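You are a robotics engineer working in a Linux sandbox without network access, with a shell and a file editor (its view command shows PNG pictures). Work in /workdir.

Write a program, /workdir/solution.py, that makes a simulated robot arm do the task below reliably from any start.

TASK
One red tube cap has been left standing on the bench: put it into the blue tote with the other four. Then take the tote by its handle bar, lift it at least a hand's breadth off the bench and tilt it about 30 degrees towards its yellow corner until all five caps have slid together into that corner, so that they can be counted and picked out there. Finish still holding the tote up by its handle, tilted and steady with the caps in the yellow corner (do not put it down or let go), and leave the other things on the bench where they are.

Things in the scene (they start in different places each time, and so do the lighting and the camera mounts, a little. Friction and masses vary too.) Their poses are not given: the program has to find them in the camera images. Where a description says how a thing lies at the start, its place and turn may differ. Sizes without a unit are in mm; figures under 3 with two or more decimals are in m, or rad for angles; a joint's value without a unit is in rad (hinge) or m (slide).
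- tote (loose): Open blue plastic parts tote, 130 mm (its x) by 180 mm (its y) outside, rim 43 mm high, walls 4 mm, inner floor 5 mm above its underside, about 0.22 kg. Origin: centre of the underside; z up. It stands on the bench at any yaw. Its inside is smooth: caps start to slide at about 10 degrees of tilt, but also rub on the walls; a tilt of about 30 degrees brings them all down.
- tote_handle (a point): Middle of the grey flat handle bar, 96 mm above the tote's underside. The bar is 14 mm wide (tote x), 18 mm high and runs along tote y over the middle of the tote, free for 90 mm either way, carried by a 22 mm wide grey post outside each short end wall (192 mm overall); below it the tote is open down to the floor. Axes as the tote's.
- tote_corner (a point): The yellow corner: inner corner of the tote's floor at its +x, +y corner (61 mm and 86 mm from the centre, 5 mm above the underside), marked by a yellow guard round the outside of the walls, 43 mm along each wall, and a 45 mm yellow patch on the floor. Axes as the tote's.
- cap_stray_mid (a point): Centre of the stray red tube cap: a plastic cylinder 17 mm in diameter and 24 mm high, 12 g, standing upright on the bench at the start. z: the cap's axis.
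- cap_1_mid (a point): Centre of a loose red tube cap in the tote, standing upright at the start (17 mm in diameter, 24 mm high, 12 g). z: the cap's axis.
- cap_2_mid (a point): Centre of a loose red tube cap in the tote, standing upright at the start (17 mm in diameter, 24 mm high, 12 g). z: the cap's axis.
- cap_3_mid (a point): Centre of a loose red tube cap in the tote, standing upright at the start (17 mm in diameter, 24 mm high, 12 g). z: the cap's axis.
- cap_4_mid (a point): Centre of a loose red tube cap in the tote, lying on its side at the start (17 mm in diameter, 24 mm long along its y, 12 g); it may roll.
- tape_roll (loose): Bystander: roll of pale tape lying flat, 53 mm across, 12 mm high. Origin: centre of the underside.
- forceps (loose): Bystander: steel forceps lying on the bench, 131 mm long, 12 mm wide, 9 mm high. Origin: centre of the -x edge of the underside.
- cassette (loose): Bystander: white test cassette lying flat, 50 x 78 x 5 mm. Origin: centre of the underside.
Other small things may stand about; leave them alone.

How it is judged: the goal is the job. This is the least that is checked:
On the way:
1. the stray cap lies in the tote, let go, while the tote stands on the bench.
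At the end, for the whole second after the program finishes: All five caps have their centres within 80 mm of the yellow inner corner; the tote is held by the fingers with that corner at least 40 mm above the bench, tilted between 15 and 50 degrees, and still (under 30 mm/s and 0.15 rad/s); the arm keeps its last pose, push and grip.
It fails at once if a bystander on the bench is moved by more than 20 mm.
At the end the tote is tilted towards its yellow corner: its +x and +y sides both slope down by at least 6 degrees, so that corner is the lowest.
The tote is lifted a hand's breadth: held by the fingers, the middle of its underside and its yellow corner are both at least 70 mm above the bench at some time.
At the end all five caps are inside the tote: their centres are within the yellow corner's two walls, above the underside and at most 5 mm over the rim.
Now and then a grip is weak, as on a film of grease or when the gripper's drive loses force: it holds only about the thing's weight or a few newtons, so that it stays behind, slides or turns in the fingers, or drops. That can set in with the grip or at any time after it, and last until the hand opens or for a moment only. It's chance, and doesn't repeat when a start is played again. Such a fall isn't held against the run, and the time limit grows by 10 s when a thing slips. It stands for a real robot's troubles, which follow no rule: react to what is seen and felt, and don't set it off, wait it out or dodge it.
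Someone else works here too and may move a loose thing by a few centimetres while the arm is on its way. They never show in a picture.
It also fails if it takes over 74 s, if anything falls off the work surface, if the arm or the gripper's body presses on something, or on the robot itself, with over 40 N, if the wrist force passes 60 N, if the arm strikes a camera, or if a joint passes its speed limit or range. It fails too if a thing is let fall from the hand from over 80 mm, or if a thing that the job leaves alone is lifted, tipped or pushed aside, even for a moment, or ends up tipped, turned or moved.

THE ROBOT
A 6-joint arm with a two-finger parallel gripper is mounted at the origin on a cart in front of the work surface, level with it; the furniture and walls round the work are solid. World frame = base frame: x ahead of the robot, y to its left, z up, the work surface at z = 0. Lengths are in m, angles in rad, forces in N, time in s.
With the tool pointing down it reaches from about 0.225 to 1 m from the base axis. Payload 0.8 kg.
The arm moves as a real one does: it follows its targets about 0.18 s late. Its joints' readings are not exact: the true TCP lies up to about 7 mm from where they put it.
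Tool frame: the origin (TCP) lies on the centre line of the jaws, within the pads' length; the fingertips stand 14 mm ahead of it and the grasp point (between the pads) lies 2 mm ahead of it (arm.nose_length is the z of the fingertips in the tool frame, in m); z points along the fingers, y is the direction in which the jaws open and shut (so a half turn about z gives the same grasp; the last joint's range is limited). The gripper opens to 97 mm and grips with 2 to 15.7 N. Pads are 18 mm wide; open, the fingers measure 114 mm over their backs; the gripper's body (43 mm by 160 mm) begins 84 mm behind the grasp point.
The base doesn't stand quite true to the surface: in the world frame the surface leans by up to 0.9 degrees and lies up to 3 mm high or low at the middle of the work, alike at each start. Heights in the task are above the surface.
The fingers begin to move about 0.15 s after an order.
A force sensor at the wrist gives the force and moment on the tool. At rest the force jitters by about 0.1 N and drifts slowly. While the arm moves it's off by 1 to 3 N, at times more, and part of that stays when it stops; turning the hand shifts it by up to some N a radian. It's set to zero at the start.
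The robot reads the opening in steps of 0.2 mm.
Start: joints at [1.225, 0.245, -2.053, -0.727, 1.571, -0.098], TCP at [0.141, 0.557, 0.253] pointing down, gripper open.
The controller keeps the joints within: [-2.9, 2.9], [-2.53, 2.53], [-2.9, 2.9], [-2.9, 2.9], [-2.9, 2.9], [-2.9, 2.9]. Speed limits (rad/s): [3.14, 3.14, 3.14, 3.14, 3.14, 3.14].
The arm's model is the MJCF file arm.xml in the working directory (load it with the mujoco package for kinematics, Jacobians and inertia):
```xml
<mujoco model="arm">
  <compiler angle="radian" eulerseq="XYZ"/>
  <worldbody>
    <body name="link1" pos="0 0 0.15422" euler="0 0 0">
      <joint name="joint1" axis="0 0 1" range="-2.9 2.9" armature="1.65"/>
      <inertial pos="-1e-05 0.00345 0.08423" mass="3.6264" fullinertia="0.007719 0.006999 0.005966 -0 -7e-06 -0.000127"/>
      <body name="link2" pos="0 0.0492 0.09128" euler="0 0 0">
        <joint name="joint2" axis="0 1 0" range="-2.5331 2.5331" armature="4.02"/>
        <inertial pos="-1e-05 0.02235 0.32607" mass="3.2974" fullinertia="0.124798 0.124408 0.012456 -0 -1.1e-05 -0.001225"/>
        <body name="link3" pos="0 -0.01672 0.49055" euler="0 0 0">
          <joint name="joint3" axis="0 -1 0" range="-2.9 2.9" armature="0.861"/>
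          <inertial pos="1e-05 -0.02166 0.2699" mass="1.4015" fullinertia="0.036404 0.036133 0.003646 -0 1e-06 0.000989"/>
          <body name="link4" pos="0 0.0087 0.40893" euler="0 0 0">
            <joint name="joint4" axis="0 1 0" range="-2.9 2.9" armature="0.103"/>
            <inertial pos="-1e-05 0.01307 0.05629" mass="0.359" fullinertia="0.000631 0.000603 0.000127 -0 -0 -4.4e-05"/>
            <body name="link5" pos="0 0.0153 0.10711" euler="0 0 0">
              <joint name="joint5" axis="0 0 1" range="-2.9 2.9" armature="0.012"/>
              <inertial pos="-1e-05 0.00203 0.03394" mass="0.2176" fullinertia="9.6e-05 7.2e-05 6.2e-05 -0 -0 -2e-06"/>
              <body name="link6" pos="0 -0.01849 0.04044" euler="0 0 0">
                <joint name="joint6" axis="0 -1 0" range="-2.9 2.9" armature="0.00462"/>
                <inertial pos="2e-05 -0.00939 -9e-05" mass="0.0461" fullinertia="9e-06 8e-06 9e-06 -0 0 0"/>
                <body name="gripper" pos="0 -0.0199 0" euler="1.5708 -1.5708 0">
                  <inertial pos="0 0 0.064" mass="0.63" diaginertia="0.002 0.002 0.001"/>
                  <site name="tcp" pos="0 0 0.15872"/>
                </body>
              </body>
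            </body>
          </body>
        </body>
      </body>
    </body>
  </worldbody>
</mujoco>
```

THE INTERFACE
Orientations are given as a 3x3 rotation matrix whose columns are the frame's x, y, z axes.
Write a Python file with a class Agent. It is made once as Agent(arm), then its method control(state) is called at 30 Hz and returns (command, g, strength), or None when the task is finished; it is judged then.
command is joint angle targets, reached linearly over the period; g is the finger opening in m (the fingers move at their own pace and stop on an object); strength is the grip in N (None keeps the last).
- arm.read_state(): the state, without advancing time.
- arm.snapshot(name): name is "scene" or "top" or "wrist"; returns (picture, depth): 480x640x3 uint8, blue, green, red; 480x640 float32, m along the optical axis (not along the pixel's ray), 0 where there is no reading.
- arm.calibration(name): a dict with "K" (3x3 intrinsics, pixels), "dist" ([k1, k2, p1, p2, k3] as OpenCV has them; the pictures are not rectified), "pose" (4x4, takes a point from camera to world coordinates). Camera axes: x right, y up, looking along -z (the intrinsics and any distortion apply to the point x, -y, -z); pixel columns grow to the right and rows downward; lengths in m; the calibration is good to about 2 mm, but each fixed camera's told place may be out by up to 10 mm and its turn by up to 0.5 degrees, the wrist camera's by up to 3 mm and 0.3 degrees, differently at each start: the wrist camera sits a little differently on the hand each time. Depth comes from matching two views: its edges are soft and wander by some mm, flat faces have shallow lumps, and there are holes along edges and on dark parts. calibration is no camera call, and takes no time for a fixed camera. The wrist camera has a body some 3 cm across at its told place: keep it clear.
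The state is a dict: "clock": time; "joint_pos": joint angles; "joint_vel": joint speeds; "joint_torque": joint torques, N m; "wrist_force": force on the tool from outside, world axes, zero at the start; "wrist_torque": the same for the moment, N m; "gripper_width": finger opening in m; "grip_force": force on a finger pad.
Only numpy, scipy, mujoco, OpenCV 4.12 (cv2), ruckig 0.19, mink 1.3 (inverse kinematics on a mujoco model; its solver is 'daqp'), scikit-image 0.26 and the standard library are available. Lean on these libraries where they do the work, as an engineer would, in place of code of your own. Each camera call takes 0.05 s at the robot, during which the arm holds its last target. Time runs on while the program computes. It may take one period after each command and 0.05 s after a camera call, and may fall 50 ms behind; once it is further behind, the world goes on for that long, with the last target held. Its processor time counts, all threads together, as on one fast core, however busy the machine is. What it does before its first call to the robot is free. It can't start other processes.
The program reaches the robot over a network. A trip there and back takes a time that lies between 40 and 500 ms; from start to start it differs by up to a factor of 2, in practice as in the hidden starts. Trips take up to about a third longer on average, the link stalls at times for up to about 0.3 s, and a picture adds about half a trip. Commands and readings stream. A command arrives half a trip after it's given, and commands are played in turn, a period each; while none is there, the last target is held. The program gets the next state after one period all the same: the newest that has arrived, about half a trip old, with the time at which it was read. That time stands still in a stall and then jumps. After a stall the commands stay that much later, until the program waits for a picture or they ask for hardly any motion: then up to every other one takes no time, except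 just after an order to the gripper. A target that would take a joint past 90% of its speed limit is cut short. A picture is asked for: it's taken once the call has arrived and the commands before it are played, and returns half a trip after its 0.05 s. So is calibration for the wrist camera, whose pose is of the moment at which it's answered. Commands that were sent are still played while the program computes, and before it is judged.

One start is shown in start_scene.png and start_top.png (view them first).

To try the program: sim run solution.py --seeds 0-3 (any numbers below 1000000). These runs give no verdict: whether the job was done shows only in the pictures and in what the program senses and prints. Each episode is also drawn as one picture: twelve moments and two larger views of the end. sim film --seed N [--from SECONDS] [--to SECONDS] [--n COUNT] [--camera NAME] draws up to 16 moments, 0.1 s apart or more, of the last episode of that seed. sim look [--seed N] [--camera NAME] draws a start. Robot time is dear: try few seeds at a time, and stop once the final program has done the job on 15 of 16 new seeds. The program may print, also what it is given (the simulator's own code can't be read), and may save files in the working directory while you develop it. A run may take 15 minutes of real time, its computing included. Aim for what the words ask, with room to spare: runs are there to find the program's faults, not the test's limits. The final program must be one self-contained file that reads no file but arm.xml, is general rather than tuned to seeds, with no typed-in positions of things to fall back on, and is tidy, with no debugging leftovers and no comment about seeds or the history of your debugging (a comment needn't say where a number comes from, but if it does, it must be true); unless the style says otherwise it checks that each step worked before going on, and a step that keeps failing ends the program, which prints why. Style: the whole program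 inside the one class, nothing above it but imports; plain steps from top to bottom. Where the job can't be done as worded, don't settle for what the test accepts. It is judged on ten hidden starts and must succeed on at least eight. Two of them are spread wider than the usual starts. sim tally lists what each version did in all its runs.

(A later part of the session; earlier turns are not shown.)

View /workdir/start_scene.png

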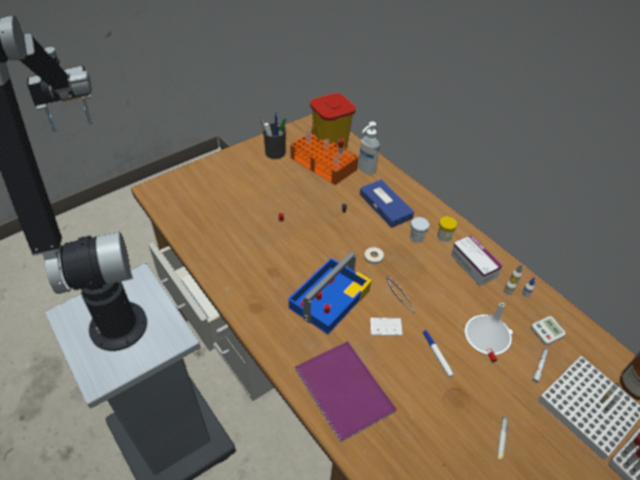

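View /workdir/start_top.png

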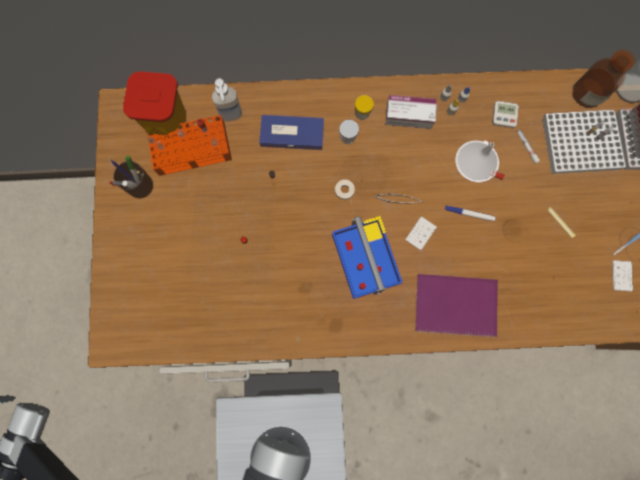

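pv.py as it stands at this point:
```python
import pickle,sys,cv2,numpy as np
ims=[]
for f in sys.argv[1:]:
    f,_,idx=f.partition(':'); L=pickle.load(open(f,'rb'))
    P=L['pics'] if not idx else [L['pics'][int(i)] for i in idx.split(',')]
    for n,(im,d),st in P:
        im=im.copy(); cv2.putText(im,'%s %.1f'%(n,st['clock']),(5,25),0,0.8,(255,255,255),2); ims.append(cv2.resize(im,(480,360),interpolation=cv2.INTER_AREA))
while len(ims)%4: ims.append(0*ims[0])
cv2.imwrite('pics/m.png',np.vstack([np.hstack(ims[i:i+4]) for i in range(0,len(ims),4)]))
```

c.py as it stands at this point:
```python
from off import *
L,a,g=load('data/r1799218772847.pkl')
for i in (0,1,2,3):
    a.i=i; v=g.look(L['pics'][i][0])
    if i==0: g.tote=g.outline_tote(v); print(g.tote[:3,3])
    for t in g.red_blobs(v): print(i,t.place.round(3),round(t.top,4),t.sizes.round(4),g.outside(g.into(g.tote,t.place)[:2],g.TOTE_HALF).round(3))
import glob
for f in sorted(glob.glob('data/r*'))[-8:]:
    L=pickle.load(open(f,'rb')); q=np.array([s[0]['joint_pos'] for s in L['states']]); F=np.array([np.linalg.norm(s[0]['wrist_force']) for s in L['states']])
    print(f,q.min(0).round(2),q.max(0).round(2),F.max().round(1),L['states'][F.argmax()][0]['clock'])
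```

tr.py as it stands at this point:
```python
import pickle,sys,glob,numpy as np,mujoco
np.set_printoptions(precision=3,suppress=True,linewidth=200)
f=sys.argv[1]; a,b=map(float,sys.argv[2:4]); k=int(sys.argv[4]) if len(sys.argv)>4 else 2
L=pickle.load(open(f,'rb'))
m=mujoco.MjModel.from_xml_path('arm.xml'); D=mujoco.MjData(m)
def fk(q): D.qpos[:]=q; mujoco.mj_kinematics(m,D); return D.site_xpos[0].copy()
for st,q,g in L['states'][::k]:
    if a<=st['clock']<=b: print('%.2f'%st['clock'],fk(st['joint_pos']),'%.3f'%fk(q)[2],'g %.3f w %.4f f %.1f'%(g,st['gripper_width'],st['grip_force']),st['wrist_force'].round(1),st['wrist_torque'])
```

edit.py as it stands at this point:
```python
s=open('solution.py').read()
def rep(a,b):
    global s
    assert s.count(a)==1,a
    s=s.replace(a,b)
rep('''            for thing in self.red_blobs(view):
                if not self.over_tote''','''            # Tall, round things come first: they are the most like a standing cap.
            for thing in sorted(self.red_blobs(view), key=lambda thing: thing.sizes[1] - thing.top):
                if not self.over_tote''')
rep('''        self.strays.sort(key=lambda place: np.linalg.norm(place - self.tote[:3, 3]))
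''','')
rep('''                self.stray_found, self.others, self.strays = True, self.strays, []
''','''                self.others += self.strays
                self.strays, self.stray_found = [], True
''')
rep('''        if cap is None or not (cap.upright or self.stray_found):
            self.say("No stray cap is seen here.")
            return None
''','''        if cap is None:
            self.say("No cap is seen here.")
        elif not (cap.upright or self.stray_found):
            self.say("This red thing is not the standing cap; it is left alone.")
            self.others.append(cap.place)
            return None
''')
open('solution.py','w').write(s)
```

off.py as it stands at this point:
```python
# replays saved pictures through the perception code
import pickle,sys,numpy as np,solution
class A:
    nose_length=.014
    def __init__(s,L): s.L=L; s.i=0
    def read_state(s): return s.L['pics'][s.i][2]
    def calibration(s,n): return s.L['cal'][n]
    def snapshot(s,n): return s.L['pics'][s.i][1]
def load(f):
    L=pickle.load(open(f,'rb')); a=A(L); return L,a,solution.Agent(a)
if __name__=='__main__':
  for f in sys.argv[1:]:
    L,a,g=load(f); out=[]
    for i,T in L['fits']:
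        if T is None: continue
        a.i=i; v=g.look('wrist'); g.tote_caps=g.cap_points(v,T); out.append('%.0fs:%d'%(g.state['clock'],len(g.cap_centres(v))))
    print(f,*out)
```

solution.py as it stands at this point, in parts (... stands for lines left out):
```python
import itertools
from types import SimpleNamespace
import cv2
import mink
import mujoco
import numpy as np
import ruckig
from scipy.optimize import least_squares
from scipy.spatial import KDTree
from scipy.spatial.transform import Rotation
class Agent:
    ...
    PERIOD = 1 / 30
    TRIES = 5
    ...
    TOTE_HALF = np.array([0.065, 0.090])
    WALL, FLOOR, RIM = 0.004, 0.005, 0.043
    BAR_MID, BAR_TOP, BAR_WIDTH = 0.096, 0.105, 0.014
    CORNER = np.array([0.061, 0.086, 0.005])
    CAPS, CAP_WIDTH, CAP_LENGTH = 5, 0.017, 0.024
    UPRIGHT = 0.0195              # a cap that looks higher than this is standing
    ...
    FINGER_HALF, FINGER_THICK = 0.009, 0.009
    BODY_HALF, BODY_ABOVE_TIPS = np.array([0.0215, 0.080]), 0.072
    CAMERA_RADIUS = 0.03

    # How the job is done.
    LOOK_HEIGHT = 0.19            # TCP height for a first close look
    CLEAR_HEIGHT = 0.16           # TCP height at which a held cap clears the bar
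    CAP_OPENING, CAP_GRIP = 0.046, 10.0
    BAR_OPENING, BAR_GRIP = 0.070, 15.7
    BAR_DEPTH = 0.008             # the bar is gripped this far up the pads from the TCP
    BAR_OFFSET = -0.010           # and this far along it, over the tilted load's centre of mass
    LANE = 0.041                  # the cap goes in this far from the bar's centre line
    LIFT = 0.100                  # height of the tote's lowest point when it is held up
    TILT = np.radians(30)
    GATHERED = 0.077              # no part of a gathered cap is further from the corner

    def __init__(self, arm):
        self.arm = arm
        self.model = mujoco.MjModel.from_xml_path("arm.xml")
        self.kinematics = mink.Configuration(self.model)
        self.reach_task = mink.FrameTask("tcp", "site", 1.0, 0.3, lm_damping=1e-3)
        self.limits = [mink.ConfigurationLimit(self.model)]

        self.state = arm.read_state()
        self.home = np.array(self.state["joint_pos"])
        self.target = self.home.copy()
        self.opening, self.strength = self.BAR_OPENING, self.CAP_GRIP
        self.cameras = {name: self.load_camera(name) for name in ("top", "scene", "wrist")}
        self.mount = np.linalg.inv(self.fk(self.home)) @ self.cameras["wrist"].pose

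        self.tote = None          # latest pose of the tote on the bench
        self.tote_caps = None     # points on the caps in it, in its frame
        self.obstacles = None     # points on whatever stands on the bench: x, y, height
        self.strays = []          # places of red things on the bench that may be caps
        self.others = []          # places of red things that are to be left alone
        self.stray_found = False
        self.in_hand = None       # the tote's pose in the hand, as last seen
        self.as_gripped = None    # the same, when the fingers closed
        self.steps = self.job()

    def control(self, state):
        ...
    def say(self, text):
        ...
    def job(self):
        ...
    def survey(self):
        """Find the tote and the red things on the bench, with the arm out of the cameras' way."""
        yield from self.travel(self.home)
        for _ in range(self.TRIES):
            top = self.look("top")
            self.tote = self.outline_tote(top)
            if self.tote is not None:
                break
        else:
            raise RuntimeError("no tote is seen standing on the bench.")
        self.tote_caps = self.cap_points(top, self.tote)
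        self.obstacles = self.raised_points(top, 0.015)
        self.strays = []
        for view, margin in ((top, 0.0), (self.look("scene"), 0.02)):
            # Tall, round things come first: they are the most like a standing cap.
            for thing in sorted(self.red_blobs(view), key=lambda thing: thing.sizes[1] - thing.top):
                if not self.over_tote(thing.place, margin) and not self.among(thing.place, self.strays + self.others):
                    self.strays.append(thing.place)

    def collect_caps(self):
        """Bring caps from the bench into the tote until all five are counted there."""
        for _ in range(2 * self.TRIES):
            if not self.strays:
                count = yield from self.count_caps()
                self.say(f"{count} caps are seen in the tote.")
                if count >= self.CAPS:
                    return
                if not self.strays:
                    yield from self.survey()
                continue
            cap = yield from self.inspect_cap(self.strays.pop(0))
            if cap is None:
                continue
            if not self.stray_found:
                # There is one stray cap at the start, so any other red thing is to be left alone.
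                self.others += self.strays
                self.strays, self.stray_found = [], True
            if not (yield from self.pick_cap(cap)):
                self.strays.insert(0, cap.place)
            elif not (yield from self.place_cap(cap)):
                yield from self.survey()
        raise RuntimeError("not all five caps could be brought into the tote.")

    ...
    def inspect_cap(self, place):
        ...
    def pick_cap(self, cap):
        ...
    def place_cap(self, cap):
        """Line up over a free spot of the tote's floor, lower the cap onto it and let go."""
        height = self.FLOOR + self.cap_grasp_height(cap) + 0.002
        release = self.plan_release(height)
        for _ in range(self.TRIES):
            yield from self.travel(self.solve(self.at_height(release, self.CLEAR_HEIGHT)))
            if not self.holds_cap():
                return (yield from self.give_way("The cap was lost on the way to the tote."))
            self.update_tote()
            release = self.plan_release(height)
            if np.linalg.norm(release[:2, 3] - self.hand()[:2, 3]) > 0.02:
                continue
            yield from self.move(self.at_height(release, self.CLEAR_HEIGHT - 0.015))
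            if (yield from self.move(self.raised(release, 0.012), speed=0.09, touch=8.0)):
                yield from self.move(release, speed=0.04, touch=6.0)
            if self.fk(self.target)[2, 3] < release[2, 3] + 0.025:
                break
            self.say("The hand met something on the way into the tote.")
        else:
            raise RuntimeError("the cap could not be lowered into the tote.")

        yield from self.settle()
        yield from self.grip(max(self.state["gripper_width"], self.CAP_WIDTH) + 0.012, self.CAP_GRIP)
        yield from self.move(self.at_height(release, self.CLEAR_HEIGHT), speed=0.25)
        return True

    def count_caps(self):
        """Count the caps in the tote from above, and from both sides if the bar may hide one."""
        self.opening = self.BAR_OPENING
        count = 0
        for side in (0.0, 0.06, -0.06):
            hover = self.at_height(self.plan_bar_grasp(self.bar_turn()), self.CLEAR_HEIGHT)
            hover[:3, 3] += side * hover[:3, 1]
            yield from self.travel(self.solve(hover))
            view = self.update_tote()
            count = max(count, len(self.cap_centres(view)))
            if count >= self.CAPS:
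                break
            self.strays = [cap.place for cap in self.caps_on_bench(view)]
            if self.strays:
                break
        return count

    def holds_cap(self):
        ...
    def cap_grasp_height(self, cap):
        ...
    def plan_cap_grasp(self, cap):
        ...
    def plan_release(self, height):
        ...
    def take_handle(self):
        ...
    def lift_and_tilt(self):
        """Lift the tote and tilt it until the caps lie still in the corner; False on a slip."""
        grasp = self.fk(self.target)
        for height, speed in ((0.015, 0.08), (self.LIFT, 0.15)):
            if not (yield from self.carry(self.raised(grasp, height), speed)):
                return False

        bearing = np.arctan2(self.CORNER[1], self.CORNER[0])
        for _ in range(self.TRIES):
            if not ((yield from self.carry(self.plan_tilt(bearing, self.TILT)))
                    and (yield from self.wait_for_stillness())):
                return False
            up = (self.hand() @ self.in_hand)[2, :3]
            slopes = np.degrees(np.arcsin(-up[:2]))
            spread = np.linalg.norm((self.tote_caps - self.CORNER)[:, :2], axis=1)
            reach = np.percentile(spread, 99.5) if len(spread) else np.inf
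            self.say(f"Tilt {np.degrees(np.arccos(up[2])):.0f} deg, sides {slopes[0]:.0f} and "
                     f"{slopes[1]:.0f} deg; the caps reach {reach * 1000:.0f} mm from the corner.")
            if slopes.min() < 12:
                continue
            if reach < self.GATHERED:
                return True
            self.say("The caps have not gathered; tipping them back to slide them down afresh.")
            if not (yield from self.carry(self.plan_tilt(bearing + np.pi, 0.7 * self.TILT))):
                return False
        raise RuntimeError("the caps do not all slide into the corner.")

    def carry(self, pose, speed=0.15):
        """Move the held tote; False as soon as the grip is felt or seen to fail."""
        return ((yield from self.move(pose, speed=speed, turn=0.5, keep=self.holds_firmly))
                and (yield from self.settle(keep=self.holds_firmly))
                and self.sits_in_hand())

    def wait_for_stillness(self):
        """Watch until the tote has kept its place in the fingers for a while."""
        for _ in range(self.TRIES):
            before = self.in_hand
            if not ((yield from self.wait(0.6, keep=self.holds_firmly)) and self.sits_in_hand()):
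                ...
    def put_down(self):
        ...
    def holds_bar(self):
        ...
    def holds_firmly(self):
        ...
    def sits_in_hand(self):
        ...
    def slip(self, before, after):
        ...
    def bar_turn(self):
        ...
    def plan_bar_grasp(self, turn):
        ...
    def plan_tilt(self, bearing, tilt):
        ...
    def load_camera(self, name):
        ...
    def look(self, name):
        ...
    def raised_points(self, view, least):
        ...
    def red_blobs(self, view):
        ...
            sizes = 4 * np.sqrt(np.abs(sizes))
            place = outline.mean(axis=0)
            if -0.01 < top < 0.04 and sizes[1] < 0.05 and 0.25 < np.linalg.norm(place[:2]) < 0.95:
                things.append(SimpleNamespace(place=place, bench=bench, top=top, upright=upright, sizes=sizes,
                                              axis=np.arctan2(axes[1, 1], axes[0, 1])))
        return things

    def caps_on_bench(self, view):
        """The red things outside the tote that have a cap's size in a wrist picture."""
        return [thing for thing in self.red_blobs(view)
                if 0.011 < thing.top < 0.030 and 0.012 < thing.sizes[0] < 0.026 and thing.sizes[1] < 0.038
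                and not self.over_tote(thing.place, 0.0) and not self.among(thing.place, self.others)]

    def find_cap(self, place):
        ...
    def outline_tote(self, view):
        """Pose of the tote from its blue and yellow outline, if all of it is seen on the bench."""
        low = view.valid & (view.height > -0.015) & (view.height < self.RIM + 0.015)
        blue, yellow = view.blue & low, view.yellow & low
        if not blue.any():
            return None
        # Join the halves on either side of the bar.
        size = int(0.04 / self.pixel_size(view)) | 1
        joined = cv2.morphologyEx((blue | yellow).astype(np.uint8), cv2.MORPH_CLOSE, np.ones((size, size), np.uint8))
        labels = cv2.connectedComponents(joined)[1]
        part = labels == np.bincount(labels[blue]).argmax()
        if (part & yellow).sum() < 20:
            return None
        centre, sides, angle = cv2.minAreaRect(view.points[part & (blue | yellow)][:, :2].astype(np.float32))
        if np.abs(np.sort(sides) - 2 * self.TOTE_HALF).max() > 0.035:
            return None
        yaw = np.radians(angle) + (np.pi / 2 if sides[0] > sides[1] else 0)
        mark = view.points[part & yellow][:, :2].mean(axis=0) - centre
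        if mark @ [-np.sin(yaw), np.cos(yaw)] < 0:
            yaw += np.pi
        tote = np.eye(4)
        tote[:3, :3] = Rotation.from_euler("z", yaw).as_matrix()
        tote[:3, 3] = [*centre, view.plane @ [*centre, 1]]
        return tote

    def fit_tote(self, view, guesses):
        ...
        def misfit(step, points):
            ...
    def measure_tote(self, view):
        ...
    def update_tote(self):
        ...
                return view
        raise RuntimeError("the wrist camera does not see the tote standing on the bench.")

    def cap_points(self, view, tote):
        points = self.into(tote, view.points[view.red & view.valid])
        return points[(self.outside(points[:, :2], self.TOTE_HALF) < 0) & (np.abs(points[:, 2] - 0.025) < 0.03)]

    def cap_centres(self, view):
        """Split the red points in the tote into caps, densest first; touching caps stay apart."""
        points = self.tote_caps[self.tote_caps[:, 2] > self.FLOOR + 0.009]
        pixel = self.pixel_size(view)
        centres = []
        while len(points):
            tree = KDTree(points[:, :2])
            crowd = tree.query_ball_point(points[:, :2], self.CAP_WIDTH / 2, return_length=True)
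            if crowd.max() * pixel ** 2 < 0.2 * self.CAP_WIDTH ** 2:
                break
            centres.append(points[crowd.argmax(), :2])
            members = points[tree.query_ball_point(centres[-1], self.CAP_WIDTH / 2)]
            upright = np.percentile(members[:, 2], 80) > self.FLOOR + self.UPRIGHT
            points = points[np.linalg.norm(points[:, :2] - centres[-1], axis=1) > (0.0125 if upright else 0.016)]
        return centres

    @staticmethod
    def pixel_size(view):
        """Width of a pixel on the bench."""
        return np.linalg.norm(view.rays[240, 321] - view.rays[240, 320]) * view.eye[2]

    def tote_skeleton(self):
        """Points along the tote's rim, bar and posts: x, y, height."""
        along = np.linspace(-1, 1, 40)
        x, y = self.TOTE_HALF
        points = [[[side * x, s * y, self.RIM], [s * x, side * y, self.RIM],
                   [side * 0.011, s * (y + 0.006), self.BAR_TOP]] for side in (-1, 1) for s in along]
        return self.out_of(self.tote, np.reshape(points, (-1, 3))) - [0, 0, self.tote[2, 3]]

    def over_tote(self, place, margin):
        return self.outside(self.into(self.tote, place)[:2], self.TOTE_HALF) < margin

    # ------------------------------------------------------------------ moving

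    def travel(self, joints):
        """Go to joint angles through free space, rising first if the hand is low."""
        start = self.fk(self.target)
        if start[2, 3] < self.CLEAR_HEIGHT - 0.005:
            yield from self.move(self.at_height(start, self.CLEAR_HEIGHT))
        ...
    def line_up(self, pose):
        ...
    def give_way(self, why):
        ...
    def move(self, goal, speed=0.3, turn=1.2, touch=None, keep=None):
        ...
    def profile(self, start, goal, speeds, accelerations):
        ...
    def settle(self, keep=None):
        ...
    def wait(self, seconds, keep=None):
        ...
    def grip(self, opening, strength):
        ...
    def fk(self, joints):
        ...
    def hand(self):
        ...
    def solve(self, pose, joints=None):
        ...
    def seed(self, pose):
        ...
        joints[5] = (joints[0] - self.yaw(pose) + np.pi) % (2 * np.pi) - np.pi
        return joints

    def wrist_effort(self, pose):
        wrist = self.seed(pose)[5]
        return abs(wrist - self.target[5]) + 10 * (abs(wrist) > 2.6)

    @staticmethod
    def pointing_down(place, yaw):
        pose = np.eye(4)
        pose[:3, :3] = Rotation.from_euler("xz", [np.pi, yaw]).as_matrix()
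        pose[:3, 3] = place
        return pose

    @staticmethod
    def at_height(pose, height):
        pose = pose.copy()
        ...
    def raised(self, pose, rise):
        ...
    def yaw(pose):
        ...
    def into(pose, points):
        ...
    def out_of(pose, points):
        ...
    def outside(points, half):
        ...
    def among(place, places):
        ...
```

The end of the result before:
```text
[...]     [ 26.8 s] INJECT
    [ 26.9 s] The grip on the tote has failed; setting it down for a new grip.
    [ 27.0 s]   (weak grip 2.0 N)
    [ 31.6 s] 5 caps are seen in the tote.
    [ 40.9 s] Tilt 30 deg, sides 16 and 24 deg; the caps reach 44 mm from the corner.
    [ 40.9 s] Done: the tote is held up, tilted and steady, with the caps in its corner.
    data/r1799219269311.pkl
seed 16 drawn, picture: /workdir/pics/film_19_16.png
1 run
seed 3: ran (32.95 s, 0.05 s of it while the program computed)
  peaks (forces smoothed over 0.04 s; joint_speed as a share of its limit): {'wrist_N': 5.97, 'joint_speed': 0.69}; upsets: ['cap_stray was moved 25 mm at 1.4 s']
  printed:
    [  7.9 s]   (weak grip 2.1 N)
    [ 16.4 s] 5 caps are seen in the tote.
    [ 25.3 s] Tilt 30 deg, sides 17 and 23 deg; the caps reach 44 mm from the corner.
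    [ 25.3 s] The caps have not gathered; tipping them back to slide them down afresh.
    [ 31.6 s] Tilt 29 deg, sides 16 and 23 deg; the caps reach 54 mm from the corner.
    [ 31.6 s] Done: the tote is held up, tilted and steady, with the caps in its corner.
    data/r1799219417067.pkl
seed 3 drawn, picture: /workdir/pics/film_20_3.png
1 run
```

```bash
cd /workdir; python pv.py data/r1799219136232.pkl:4,5,6,7,8,9 data/r1799218897356.pkl:13,14,15,16,17,18 data/r1799218897418.pkl:13,14,15,16; cat > c.py <<'E'
from off import *
for f in ['data/r1799219269311.pkl','data/r1799219136232.pkl']:
  L,a,g=load(f)
  for i in range(10):
    a.i=i; n=L['pics'][i][0]; v=g.look(n)
    if i==0: g.tote=g.outline_tote(v); print(g.tote[:3,3])
    for t in g.red_blobs(v):
        if not g.over_tote(t.place,0): print(i,n,round(g.state['clock'],1),t.place.round(3),round(t.top,4),t.sizes.round(4))
E
python c.py; python tr.py data/r1799218897418.pkl 24.3 27 3
```

View /workdir/pics/m.png

View /workdir/pics/film_17_13.png

```text
[ 0.56150323 -0.16162522  0.00619247]
0 top 0.2 [ 0.691 -0.629  0.014] 0.0187 [0.0161 0.0237]
0 top 0.2 [0.621 0.246 0.015] 0.0124 [0.014  0.0195]
1 scene 0.3 [0.637 0.272 0.005] 0.0186 [0.0104 0.0325]
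1 scene 0.3 [ 0.705 -0.613 -0.005] 0.0129 [0.0156 0.0267]
2 wrist 3.1 [ 0.702 -0.607  0.   ] 0.0132 [0.0016 0.0128]
2 wrist 3.1 [ 0.694 -0.624 -0.   ] 0.0165 [0.0186 0.0271]
3 wrist 5.1 [0.646 0.244 0.011] 0.0227 [0.0165 0.0169]
4 wrist 7.4 [0.646 0.243 0.011] 0.0224 [0.0171 0.0177]
[0.54737687 0.16581906 0.00066674]
0 top 0.2 [ 0.705 -0.618  0.001] 0.0137 [0.0169 0.0247]
0 top 0.2 [ 0.464 -0.285  0.005] 0.0131 [0.013  0.0164]
1 scene 0.4 [ 0.461 -0.29   0.005] 0.0052 [0.0136 0.0287]
1 scene 0.4 [ 0.697 -0.626  0.002] 0.0141 [0.0154 0.0268]
2 wrist 2.9 [ 0.455 -0.286  0.007] 0.0221 [0.0167 0.0208]
3 wrist 4.5 [ 0.457 -0.286  0.009] 0.0221 [0.0171 0.0244]
4 top 12.0 [ 0.704 -0.618  0.001] 0.0133 [0.0175 0.0244]
4 top 12.0 [ 0.496 -0.262  0.005] 0.0141 [0.0159 0.0252]
5 scene 12.2 [ 0.491 -0.27   0.006] 0.0076 [0.0152 0.0328]
5 scene 12.2 [ 0.697 -0.626  0.002] 0.0132 [0.0153 0.0262]
6 wrist 14.8 [ 0.488 -0.264  0.004] 0.0164 [0.0186 0.0288]
7 wrist 17.9 [ 0.488 -0.263  0.005] 0.0161 [0.0183 0.0317]
24.30 [ 0.539 -0.112  0.207] 0.220 g 0.000 w 0.0139 f 15.7 [-0.5 -0.2 -2.8] [-0.259 -0.03   0.   ]
24.40 [ 0.54  -0.115  0.212] 0.224 g 0.000 w 0.0139 f 15.7 [-0.2  0.6 -2.4] [-0.319 -0.033 -0.001]
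24.50 [ 0.541 -0.118  0.217] 0.229 g 0.000 w 0.0139 f 15.7 [-0.1  1.4 -3.5] [-0.361 -0.048  0.014]
24.60 [ 0.541 -0.121  0.223] 0.232 g 0.000 w 0.0139 f 15.7 [-0.2  0.6 -2.9] [-0.428 -0.061  0.001]
24.70 [ 0.542 -0.124  0.229] 0.233 g 0.000 w 0.0149 f 0.2 [-0.5 -0.8 -0.8] [-0.22  -0.008  0.013]
24.80 [ 0.544 -0.128  0.236] 0.231 g 0.000 w 0.0264 f 0.0 [-0.   0.9  0.3] [-0.218 -0.035  0.01 ]
24.90 [ 0.545 -0.13   0.239] 0.231 g 0.000 w 0.0378 f 0.0 [-0.1  0.2  0.8] [-0.217 -0.039  0.002]
25.00 [ 0.544 -0.13   0.237] 0.231 g 0.000 w 0.0397 f 0.0 [0.5 1.1 0.7] [-0.222 -0.033  0.013]
25.10 [ 0.544 -0.13   0.235] 0.231 g 0.000 w 0.0400 f 0.0 [ 0.2  0.7 -0.4] [-0.228 -0.037  0.006]
25.20 [ 0.544 -0.13   0.234] 0.231 g 0.000 w 0.0390 f 0.0 [-0.3  0.4 -0.3] [-0.224 -0.041  0.008]
25.30 [ 0.544 -0.131  0.233] 0.231 g 0.000 w 0.0275 f 0.0 [-0.1  0.5 -0.1] [-0.225 -0.04  -0.001]
25.40 [ 0.544 -0.131  0.233] 0.231 g 0.000 w 0.0131 f 0.0 [-0.3  0.3 -0.4] [-0.233 -0.045  0.006]
25.50 [ 0.544 -0.131  0.232] 0.231 g 0.000 w 0.0020 f 0.0 [-0.4  0.4 -0.5] [-0.229 -0.041  0.009]
25.60 [ 0.544 -0.131  0.232] 0.231 g 0.000 w 0.0005 f 0.0 [-0.4  0.4 -0.5] [-0.233 -0.038  0.011]
25.70 [ 0.543 -0.13   0.231] 0.231 g 0.070 w 0.0005 f 0.0 [-0.3  0.5 -0.3] [-0.224 -0.035  0.007]
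25.80 [ 0.543 -0.13   0.231] 0.231 g 0.070 w 0.0005 f 0.0 [-0.5  0.5 -0.3] [-0.23 -0.04  0.02]
25.90 [ 0.543 -0.13   0.231] 0.231 g 0.070 w 0.0015 f 0.0 [-0.4  0.4 -0.3] [-0.233 -0.039  0.003]
26.00 [ 0.543 -0.13   0.231] 0.231 g 0.070 w 0.0130 f 0.0 [-0.4  0.5 -0.3] [-0.229 -0.046  0.012]
26.10 [ 0.543 -0.13   0.231] 0.231 g 0.070 w 0.0273 f 0.0 [-0.3  0.4 -0.3] [-0.224 -0.05   0.008]
26.20 [ 0.543 -0.13   0.231] 0.231 g 0.070 w 0.0421 f 0.0 [-0.2  0.5 -0.2] [-0.23  -0.041  0.012]
26.30 [ 0.543 -0.13   0.231] 0.231 g 0.070 w 0.0569 f 0.0 [-0.2  0.5 -0.2] [-0.228 -0.035  0.003]
26.40 [ 0.543 -0.13   0.231] 0.231 g 0.070 w 0.0680 f 0.0 [-0.3  0.5 -0.2] [-0.228 -0.037  0.006]
26.50 [ 0.543 -0.13   0.231] 0.231 g 0.070 w 0.0698 f 0.0 [-0.2  0.5 -0.2] [-0.227 -0.044  0.008]
26.60 [ 0.543 -0.13   0.231] 0.231 g 0.070 w 0.0699 f 0.0 [-0.2  0.5 -0.2] [-0.228 -0.042  0.003]
26.70 [ 0.543 -0.13   0.231] 0.231 g 0.070 w 0.0701 f 0.0 [-0.2  0.4 -0.2] [-0.224 -0.036  0.002]
26.80 [ 0.543 -0.13   0.231] 0.231 g 0.070 w 0.0701 f 0.0 [-0.2  0.5 -0.2] [-0.224 -0.036  0.006]
26.90 [ 0.543 -0.13   0.231] 0.231 g 0.070 w 0.0701 f 0.0 [-0.2  0.5 -0.1] [-0.234 -0.031  0.002]
27.00 [ 0.543 -0.13   0.231] 0.231 g 0.070 w 0.0701 f 0.0 [-0.3  0.4 -0.1] [-0.228 -0.037  0.002]
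```

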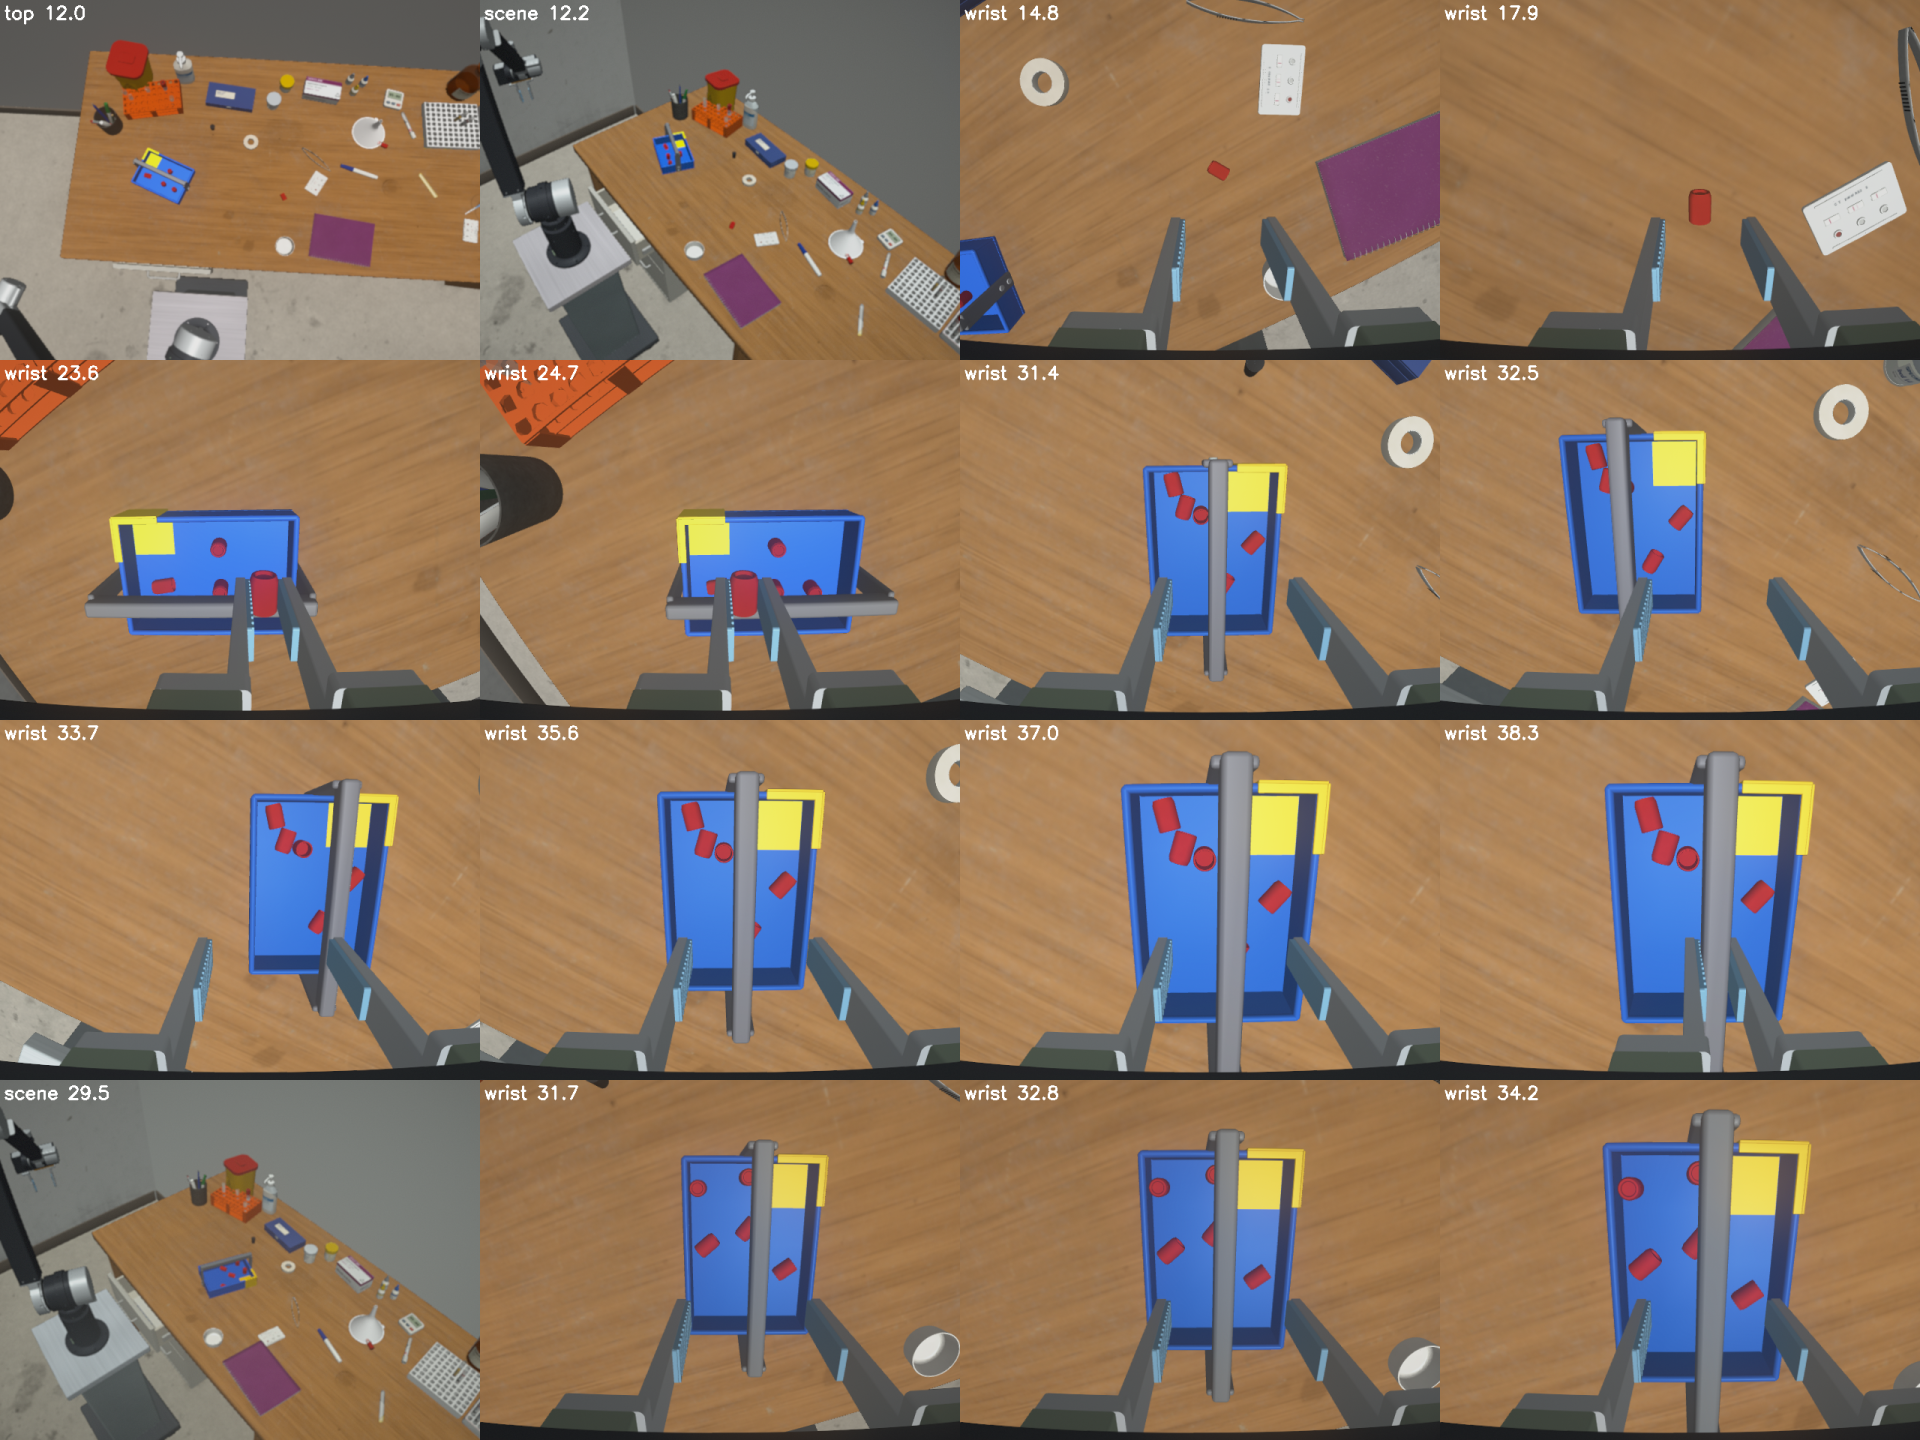

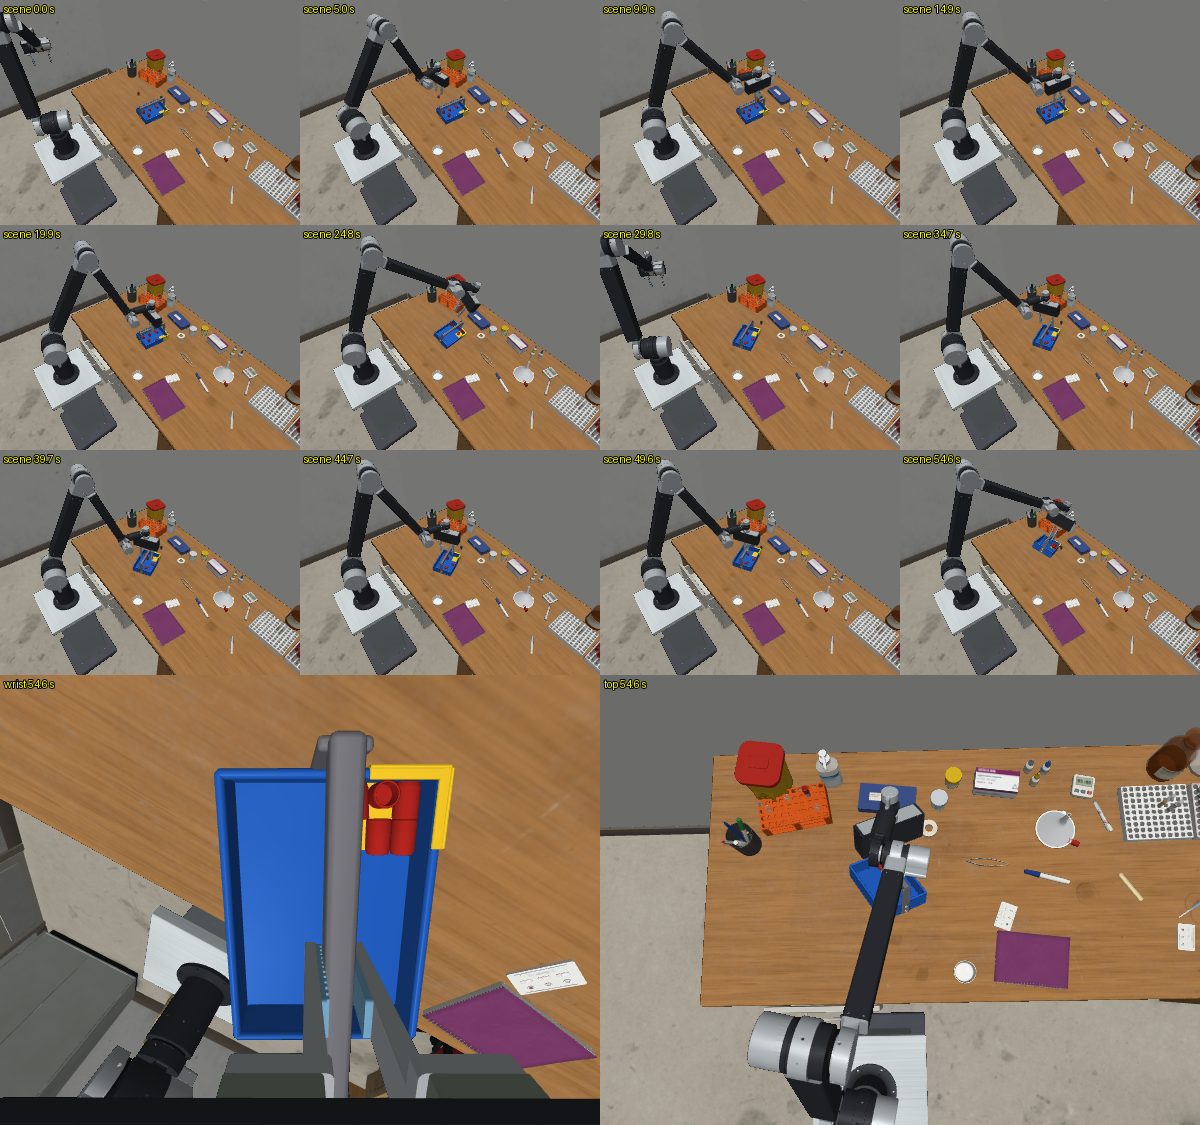

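```bash
cd /workdir; cat > edit.py <<'E'
s=open('solution.py').read()
def rep(a,b):
    global s
    assert s.count(a)==1,a
    s=s.replace(a,b)
a=s.index("        self.strays = []\n        for view, margin"); b=s.index("    def collect_caps")
s=s[:a]+'''        self.strays = self.red_places(top, 0.0) or self.red_places(self.look("scene"), 0.02)

'''+s[b:]
rep('''    def caps_on_bench(self, view):''','''    def red_places(self, view, margin):
        """Where caps may be on the bench, the smallest outline first, as a standing cap's is."""
        return [thing.place for thing in sorted(self.red_blobs(view), key=lambda thing: thing.sizes[1])
                if not self.over_tote(thing.place, margin) and not self.left_alone(thing.place)]

    def caps_on_bench(self, view):''')
rep("not self.among(thing.place, self.others)]","not self.left_alone(thing.place)]")
rep('''
    @staticmethod
    def among(place, places):
        return any(np.linalg.norm((place - other)[:2]) < 0.03 for other in places)
''','')
rep('''    # ------------------------------------------------------------------ moving''','''    def left_alone(self, place):
        return any(np.linalg.norm((place - other)[:2]) < 0.03 for other in self.others)

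    # ------------------------------------------------------------------ moving''')
rep("self.others += self.strays\n","self.others += [place for place in self.strays if np.linalg.norm(place - cap.place) > 0.04]\n")
rep('''        count = 0
        for side''','''        points = np.empty((0, 3))
        for side''')
rep("            count = max(count, len(self.cap_centres(view)))\n","            points = np.vstack([points, self.tote_caps])\n            count = self.number_of_caps(points)\n")
a=s.index("    def cap_centres("); b=s.index("    def tote_skeleton")
s=s[:a]+'''    def number_of_caps(self, points):
        """Count caps among red points in the tote by taking away the fullest cap-sized patch each time."""
        cell, radius = 0.0015, self.CAP_WIDTH / 2
        points = points[points[:, 2] > self.FLOOR + radius]
        points = points[np.argsort(-points[:, 2])]
        points = points[np.unique(np.round(points[:, :2] / cell), axis=0, return_index=True)[1]]
        count = 0
        while len(points):
            patch = max(KDTree(points[:, :2]).query_ball_point(points[:, :2], radius), key=len)
            if len(patch) * cell ** 2 < 0.3 * np.pi * radius ** 2:
                break
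            count += 1
            upright = np.percentile(points[patch, 2], 80) > self.FLOOR + self.UPRIGHT
            distance = np.linalg.norm(points[:, :2] - points[patch, :2].mean(axis=0), axis=1)
            points = points[distance > (0.0125 if upright else 0.016)]
        return count

'''+s[b:]
rep("        size = int(0.04 / self.pixel_size(view)) | 1","        pixel = np.linalg.norm(view.rays[240, 321] - view.rays[240, 320]) * view.eye[2]\n        size = int(0.04 / pixel) | 1")
rep("yield from self.move(self.at_height(release, self.CLEAR_HEIGHT - 0.015))","yield from self.line_up(self.at_height(release, self.CLEAR_HEIGHT - 0.015))")
rep("# and this far along it, over the tilted load's centre of mass","# and this far along it, roughly over the tilted load")
a=s.index("        bearing = np.arctan2(self.CORNER[1]"); b=s.index("    def carry(")
s=s[:a]+'''        bearing = np.arctan2(self.CORNER[1], self.CORNER[0])
        for attempt in range(self.TRIES):
            if attempt:
                self.say("Tipping the caps back to slide them down afresh.")
                if not (yield from self.carry(self.plan_tilt(bearing + np.pi, 0.7 * self.TILT))):
                    return False
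            if not (yield from self.carry(self.plan_tilt(bearing, self.TILT))):
                return False
            if not (yield from self.wait_for_stillness()):
                return False
            if self.caps_gathered():
                return True
        raise RuntimeError("the caps do not all slide into the corner.")

    def caps_gathered(self):
        """True if the corner is lowest and the caps are all there; the bar or a finger may hide one."""
        up = (self.hand() @ self.in_hand)[2, :3]
        slopes = np.degrees(np.arcsin(-up[:2]))
        spread = np.linalg.norm((self.tote_caps - self.CORNER)[:, :2], axis=1)
        reach = np.percentile(spread, 99.5) if len(spread) else np.inf
        count = self.number_of_caps(self.tote_caps)
        self.say(f"Tilt {np.degrees(np.arccos(up[2])):.0f} deg, sides {slopes[0]:.0f} and {slopes[1]:.0f} deg; "
                 f"{count} caps in view, reaching {reach * 1000:.0f} mm from the corner.")
        return slopes.min() > 10 and reach < self.GATHERED and count >= self.CAPS - 1

'''+s[b:]
open('solution.py','w').write(s)
E
python edit.py; sed -i 's/len(g.cap_centres(v))/g.number_of_caps(g.tote_caps)/' off.py; python off.py data/r*.pkl
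```

```text
data/r1799217153559.pkl
data/r1799217175652.pkl 19s:4 20s:4 25s:5 28s:5 30s:5 31s:5 33s:5 34s:5 36s:5 37s:5
data/r1799218531997.pkl 3s:4 10s:1 16s:5 17s:5 19s:4 20s:4 21s:4 22s:4 25s:4 25s:4
data/r1799218532151.pkl 2s:3 9s:4 16s:5 17s:5 18s:5 19s:5 20s:5 22s:5 24s:5 24s:5
data/r1799218532298.pkl 2s:4 4s:1 9s:4 11s:3 17s:5 18s:5 20s:5 21s:4 22s:4 23s:4 25s:4 30s:4 31s:5 33s:5 34s:5 35s:5 36s:5 38s:4 39s:5
data/r1799218532410.pkl 2s:2 10s:4 16s:5 17s:5 19s:5 20s:4 21s:4 22s:4 25s:4 25s:4
data/r1799218711514.pkl 3s:4 6s:3 11s:3 17s:5 18s:5 20s:5 21s:4 22s:4 24s:4 26s:5 27s:5
data/r1799218711560.pkl 3s:4 4s:1 10s:4 11s:3 18s:5 19s:5 20s:5 22s:4 23s:5 26s:5 27s:5 28s:4 30s:4 31s:4 32s:4 34s:4 35s:5
data/r1799218711589.pkl 3s:2 5s:0 10s:3 11s:3 18s:5 19s:5 20s:4 21s:4 22s:4 24s:4 26s:4 26s:4
data/r1799218753522.pkl 3s:4 4s:2 9s:2 16s:5 17s:5 18s:5 20s:4 21s:4 22s:4 24s:5 25s:5
data/r1799218753624.pkl 2s:4 10s:1 17s:5 18s:5 20s:5 21s:4 22s:4 23s:4 26s:5 26s:5
data/r1799218756286.pkl 3s:4 4s:1 9s:3 10s:2 17s:5 18s:5 19s:4 20s:4 21s:4 23s:4 25s:4 26s:4
data/r1799218772847.pkl 13s:2 20s:5 21s:5 22s:4 24s:4 25s:4 28s:5 29s:5 31s:4 32s:4 33s:4 34s:4 36s:4 37s:4
data/r1799218897356.pkl 2s:4 5s:5 10s:2 17s:5 18s:5 19s:4 20s:4 21s:4 23s:4 31s:5 32s:4 34s:5 36s:4 37s:4 38s:4 41s:5 42s:4 43s:5 45s:4 47s:4 48s:4 49s:4 50s:4 52s:4 53s:4
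data/r1799218897418.pkl 2s:4 5s:2 10s:4 11s:4 17s:5 18s:5 20s:5 21s:4 22s:4 23s:4 32s:5 33s:5 34s:5 35s:5 36s:5 38s:5 40s:3 41s:4
data/r1799219136232.pkl 15s:1 24s:3 25s:2 31s:5 32s:5 34s:5 35s:5 36s:5 38s:5 40s:5 40s:5
data/r1799219269311.pkl 13s:3 19s:5 20s:5 22s:4 23s:4 24s:4 26s:4 32s:5 33s:5 34s:5 35s:5 36s:5 38s:5 40s:5 41s:4
data/r1799219417067.pkl 2s:2 10s:4 16s:5 17s:5 19s:4 20s:4 21s:3 22s:3 25s:4 25s:4 28s:5 31s:5 32s:5
```

```bash
cd /workdir; cat > c.py <<'E'
from off import *
import cv2
rows=[]
for f,ts in [('data/r1799218532298.pkl',(30,38)),('data/r1799218897356.pkl',(5,53)),('data/r1799218897418.pkl',(40,41)),('data/r1799219269311.pkl',(41,)),('data/r1799218531997.pkl',(25,))]:
  L,a,g=load(f); done=set()
  for i,T in L['fits']:
    t=round(L['pics'][i][2]['clock'])
    if t in ts and T is not None and t not in done:
        done.add(t); a.i=i; v=g.look('wrist'); P=g.cap_points(v,T); im=np.zeros((360,280,3),np.uint8)
        col=cv2.applyColorMap(np.clip(P[:,2]/0.035*255,0,255).astype(np.uint8),cv2.COLORMAP_TURBO)[:,0]
        for k in np.argsort(P[:,2]): cv2.circle(im,(int(140+P[k,0]*2000),int(180-P[k,1]*2000)),1,col[k].tolist(),-1)
        cv2.putText(im,'%d n=%d'%(t,g.number_of_caps(P)),(5,350),0,.7,(255,255,255),1); print(t,T[:3,3])
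        rows.append(np.hstack([cv2.resize(L['pics'][i][1][0],(480,360)),im]))
cv2.imwrite('pics/m.png',np.vstack([np.hstack(rows[i:i+2]) for i in range(0,len(rows),2)]))
E
python c.py
```

View /workdir/pics/m.png

```text
30 [ 0.53847439 -0.08194284 -0.00316533]
38 [ 0.54101426 -0.07087188  0.15252915]
5 [ 0.58579018 -0.07961032 -0.00169224]
53 [ 0.54084085 -0.0648909   0.15346583]
40 [ 0.5133554  -0.08552945  0.15285389]
41 [ 0.51311276 -0.08568394  0.15277722]
41 [ 0.57520764 -0.15272846  0.15290041]
25 [0.60305271 0.08009759 0.1504397 ]
```

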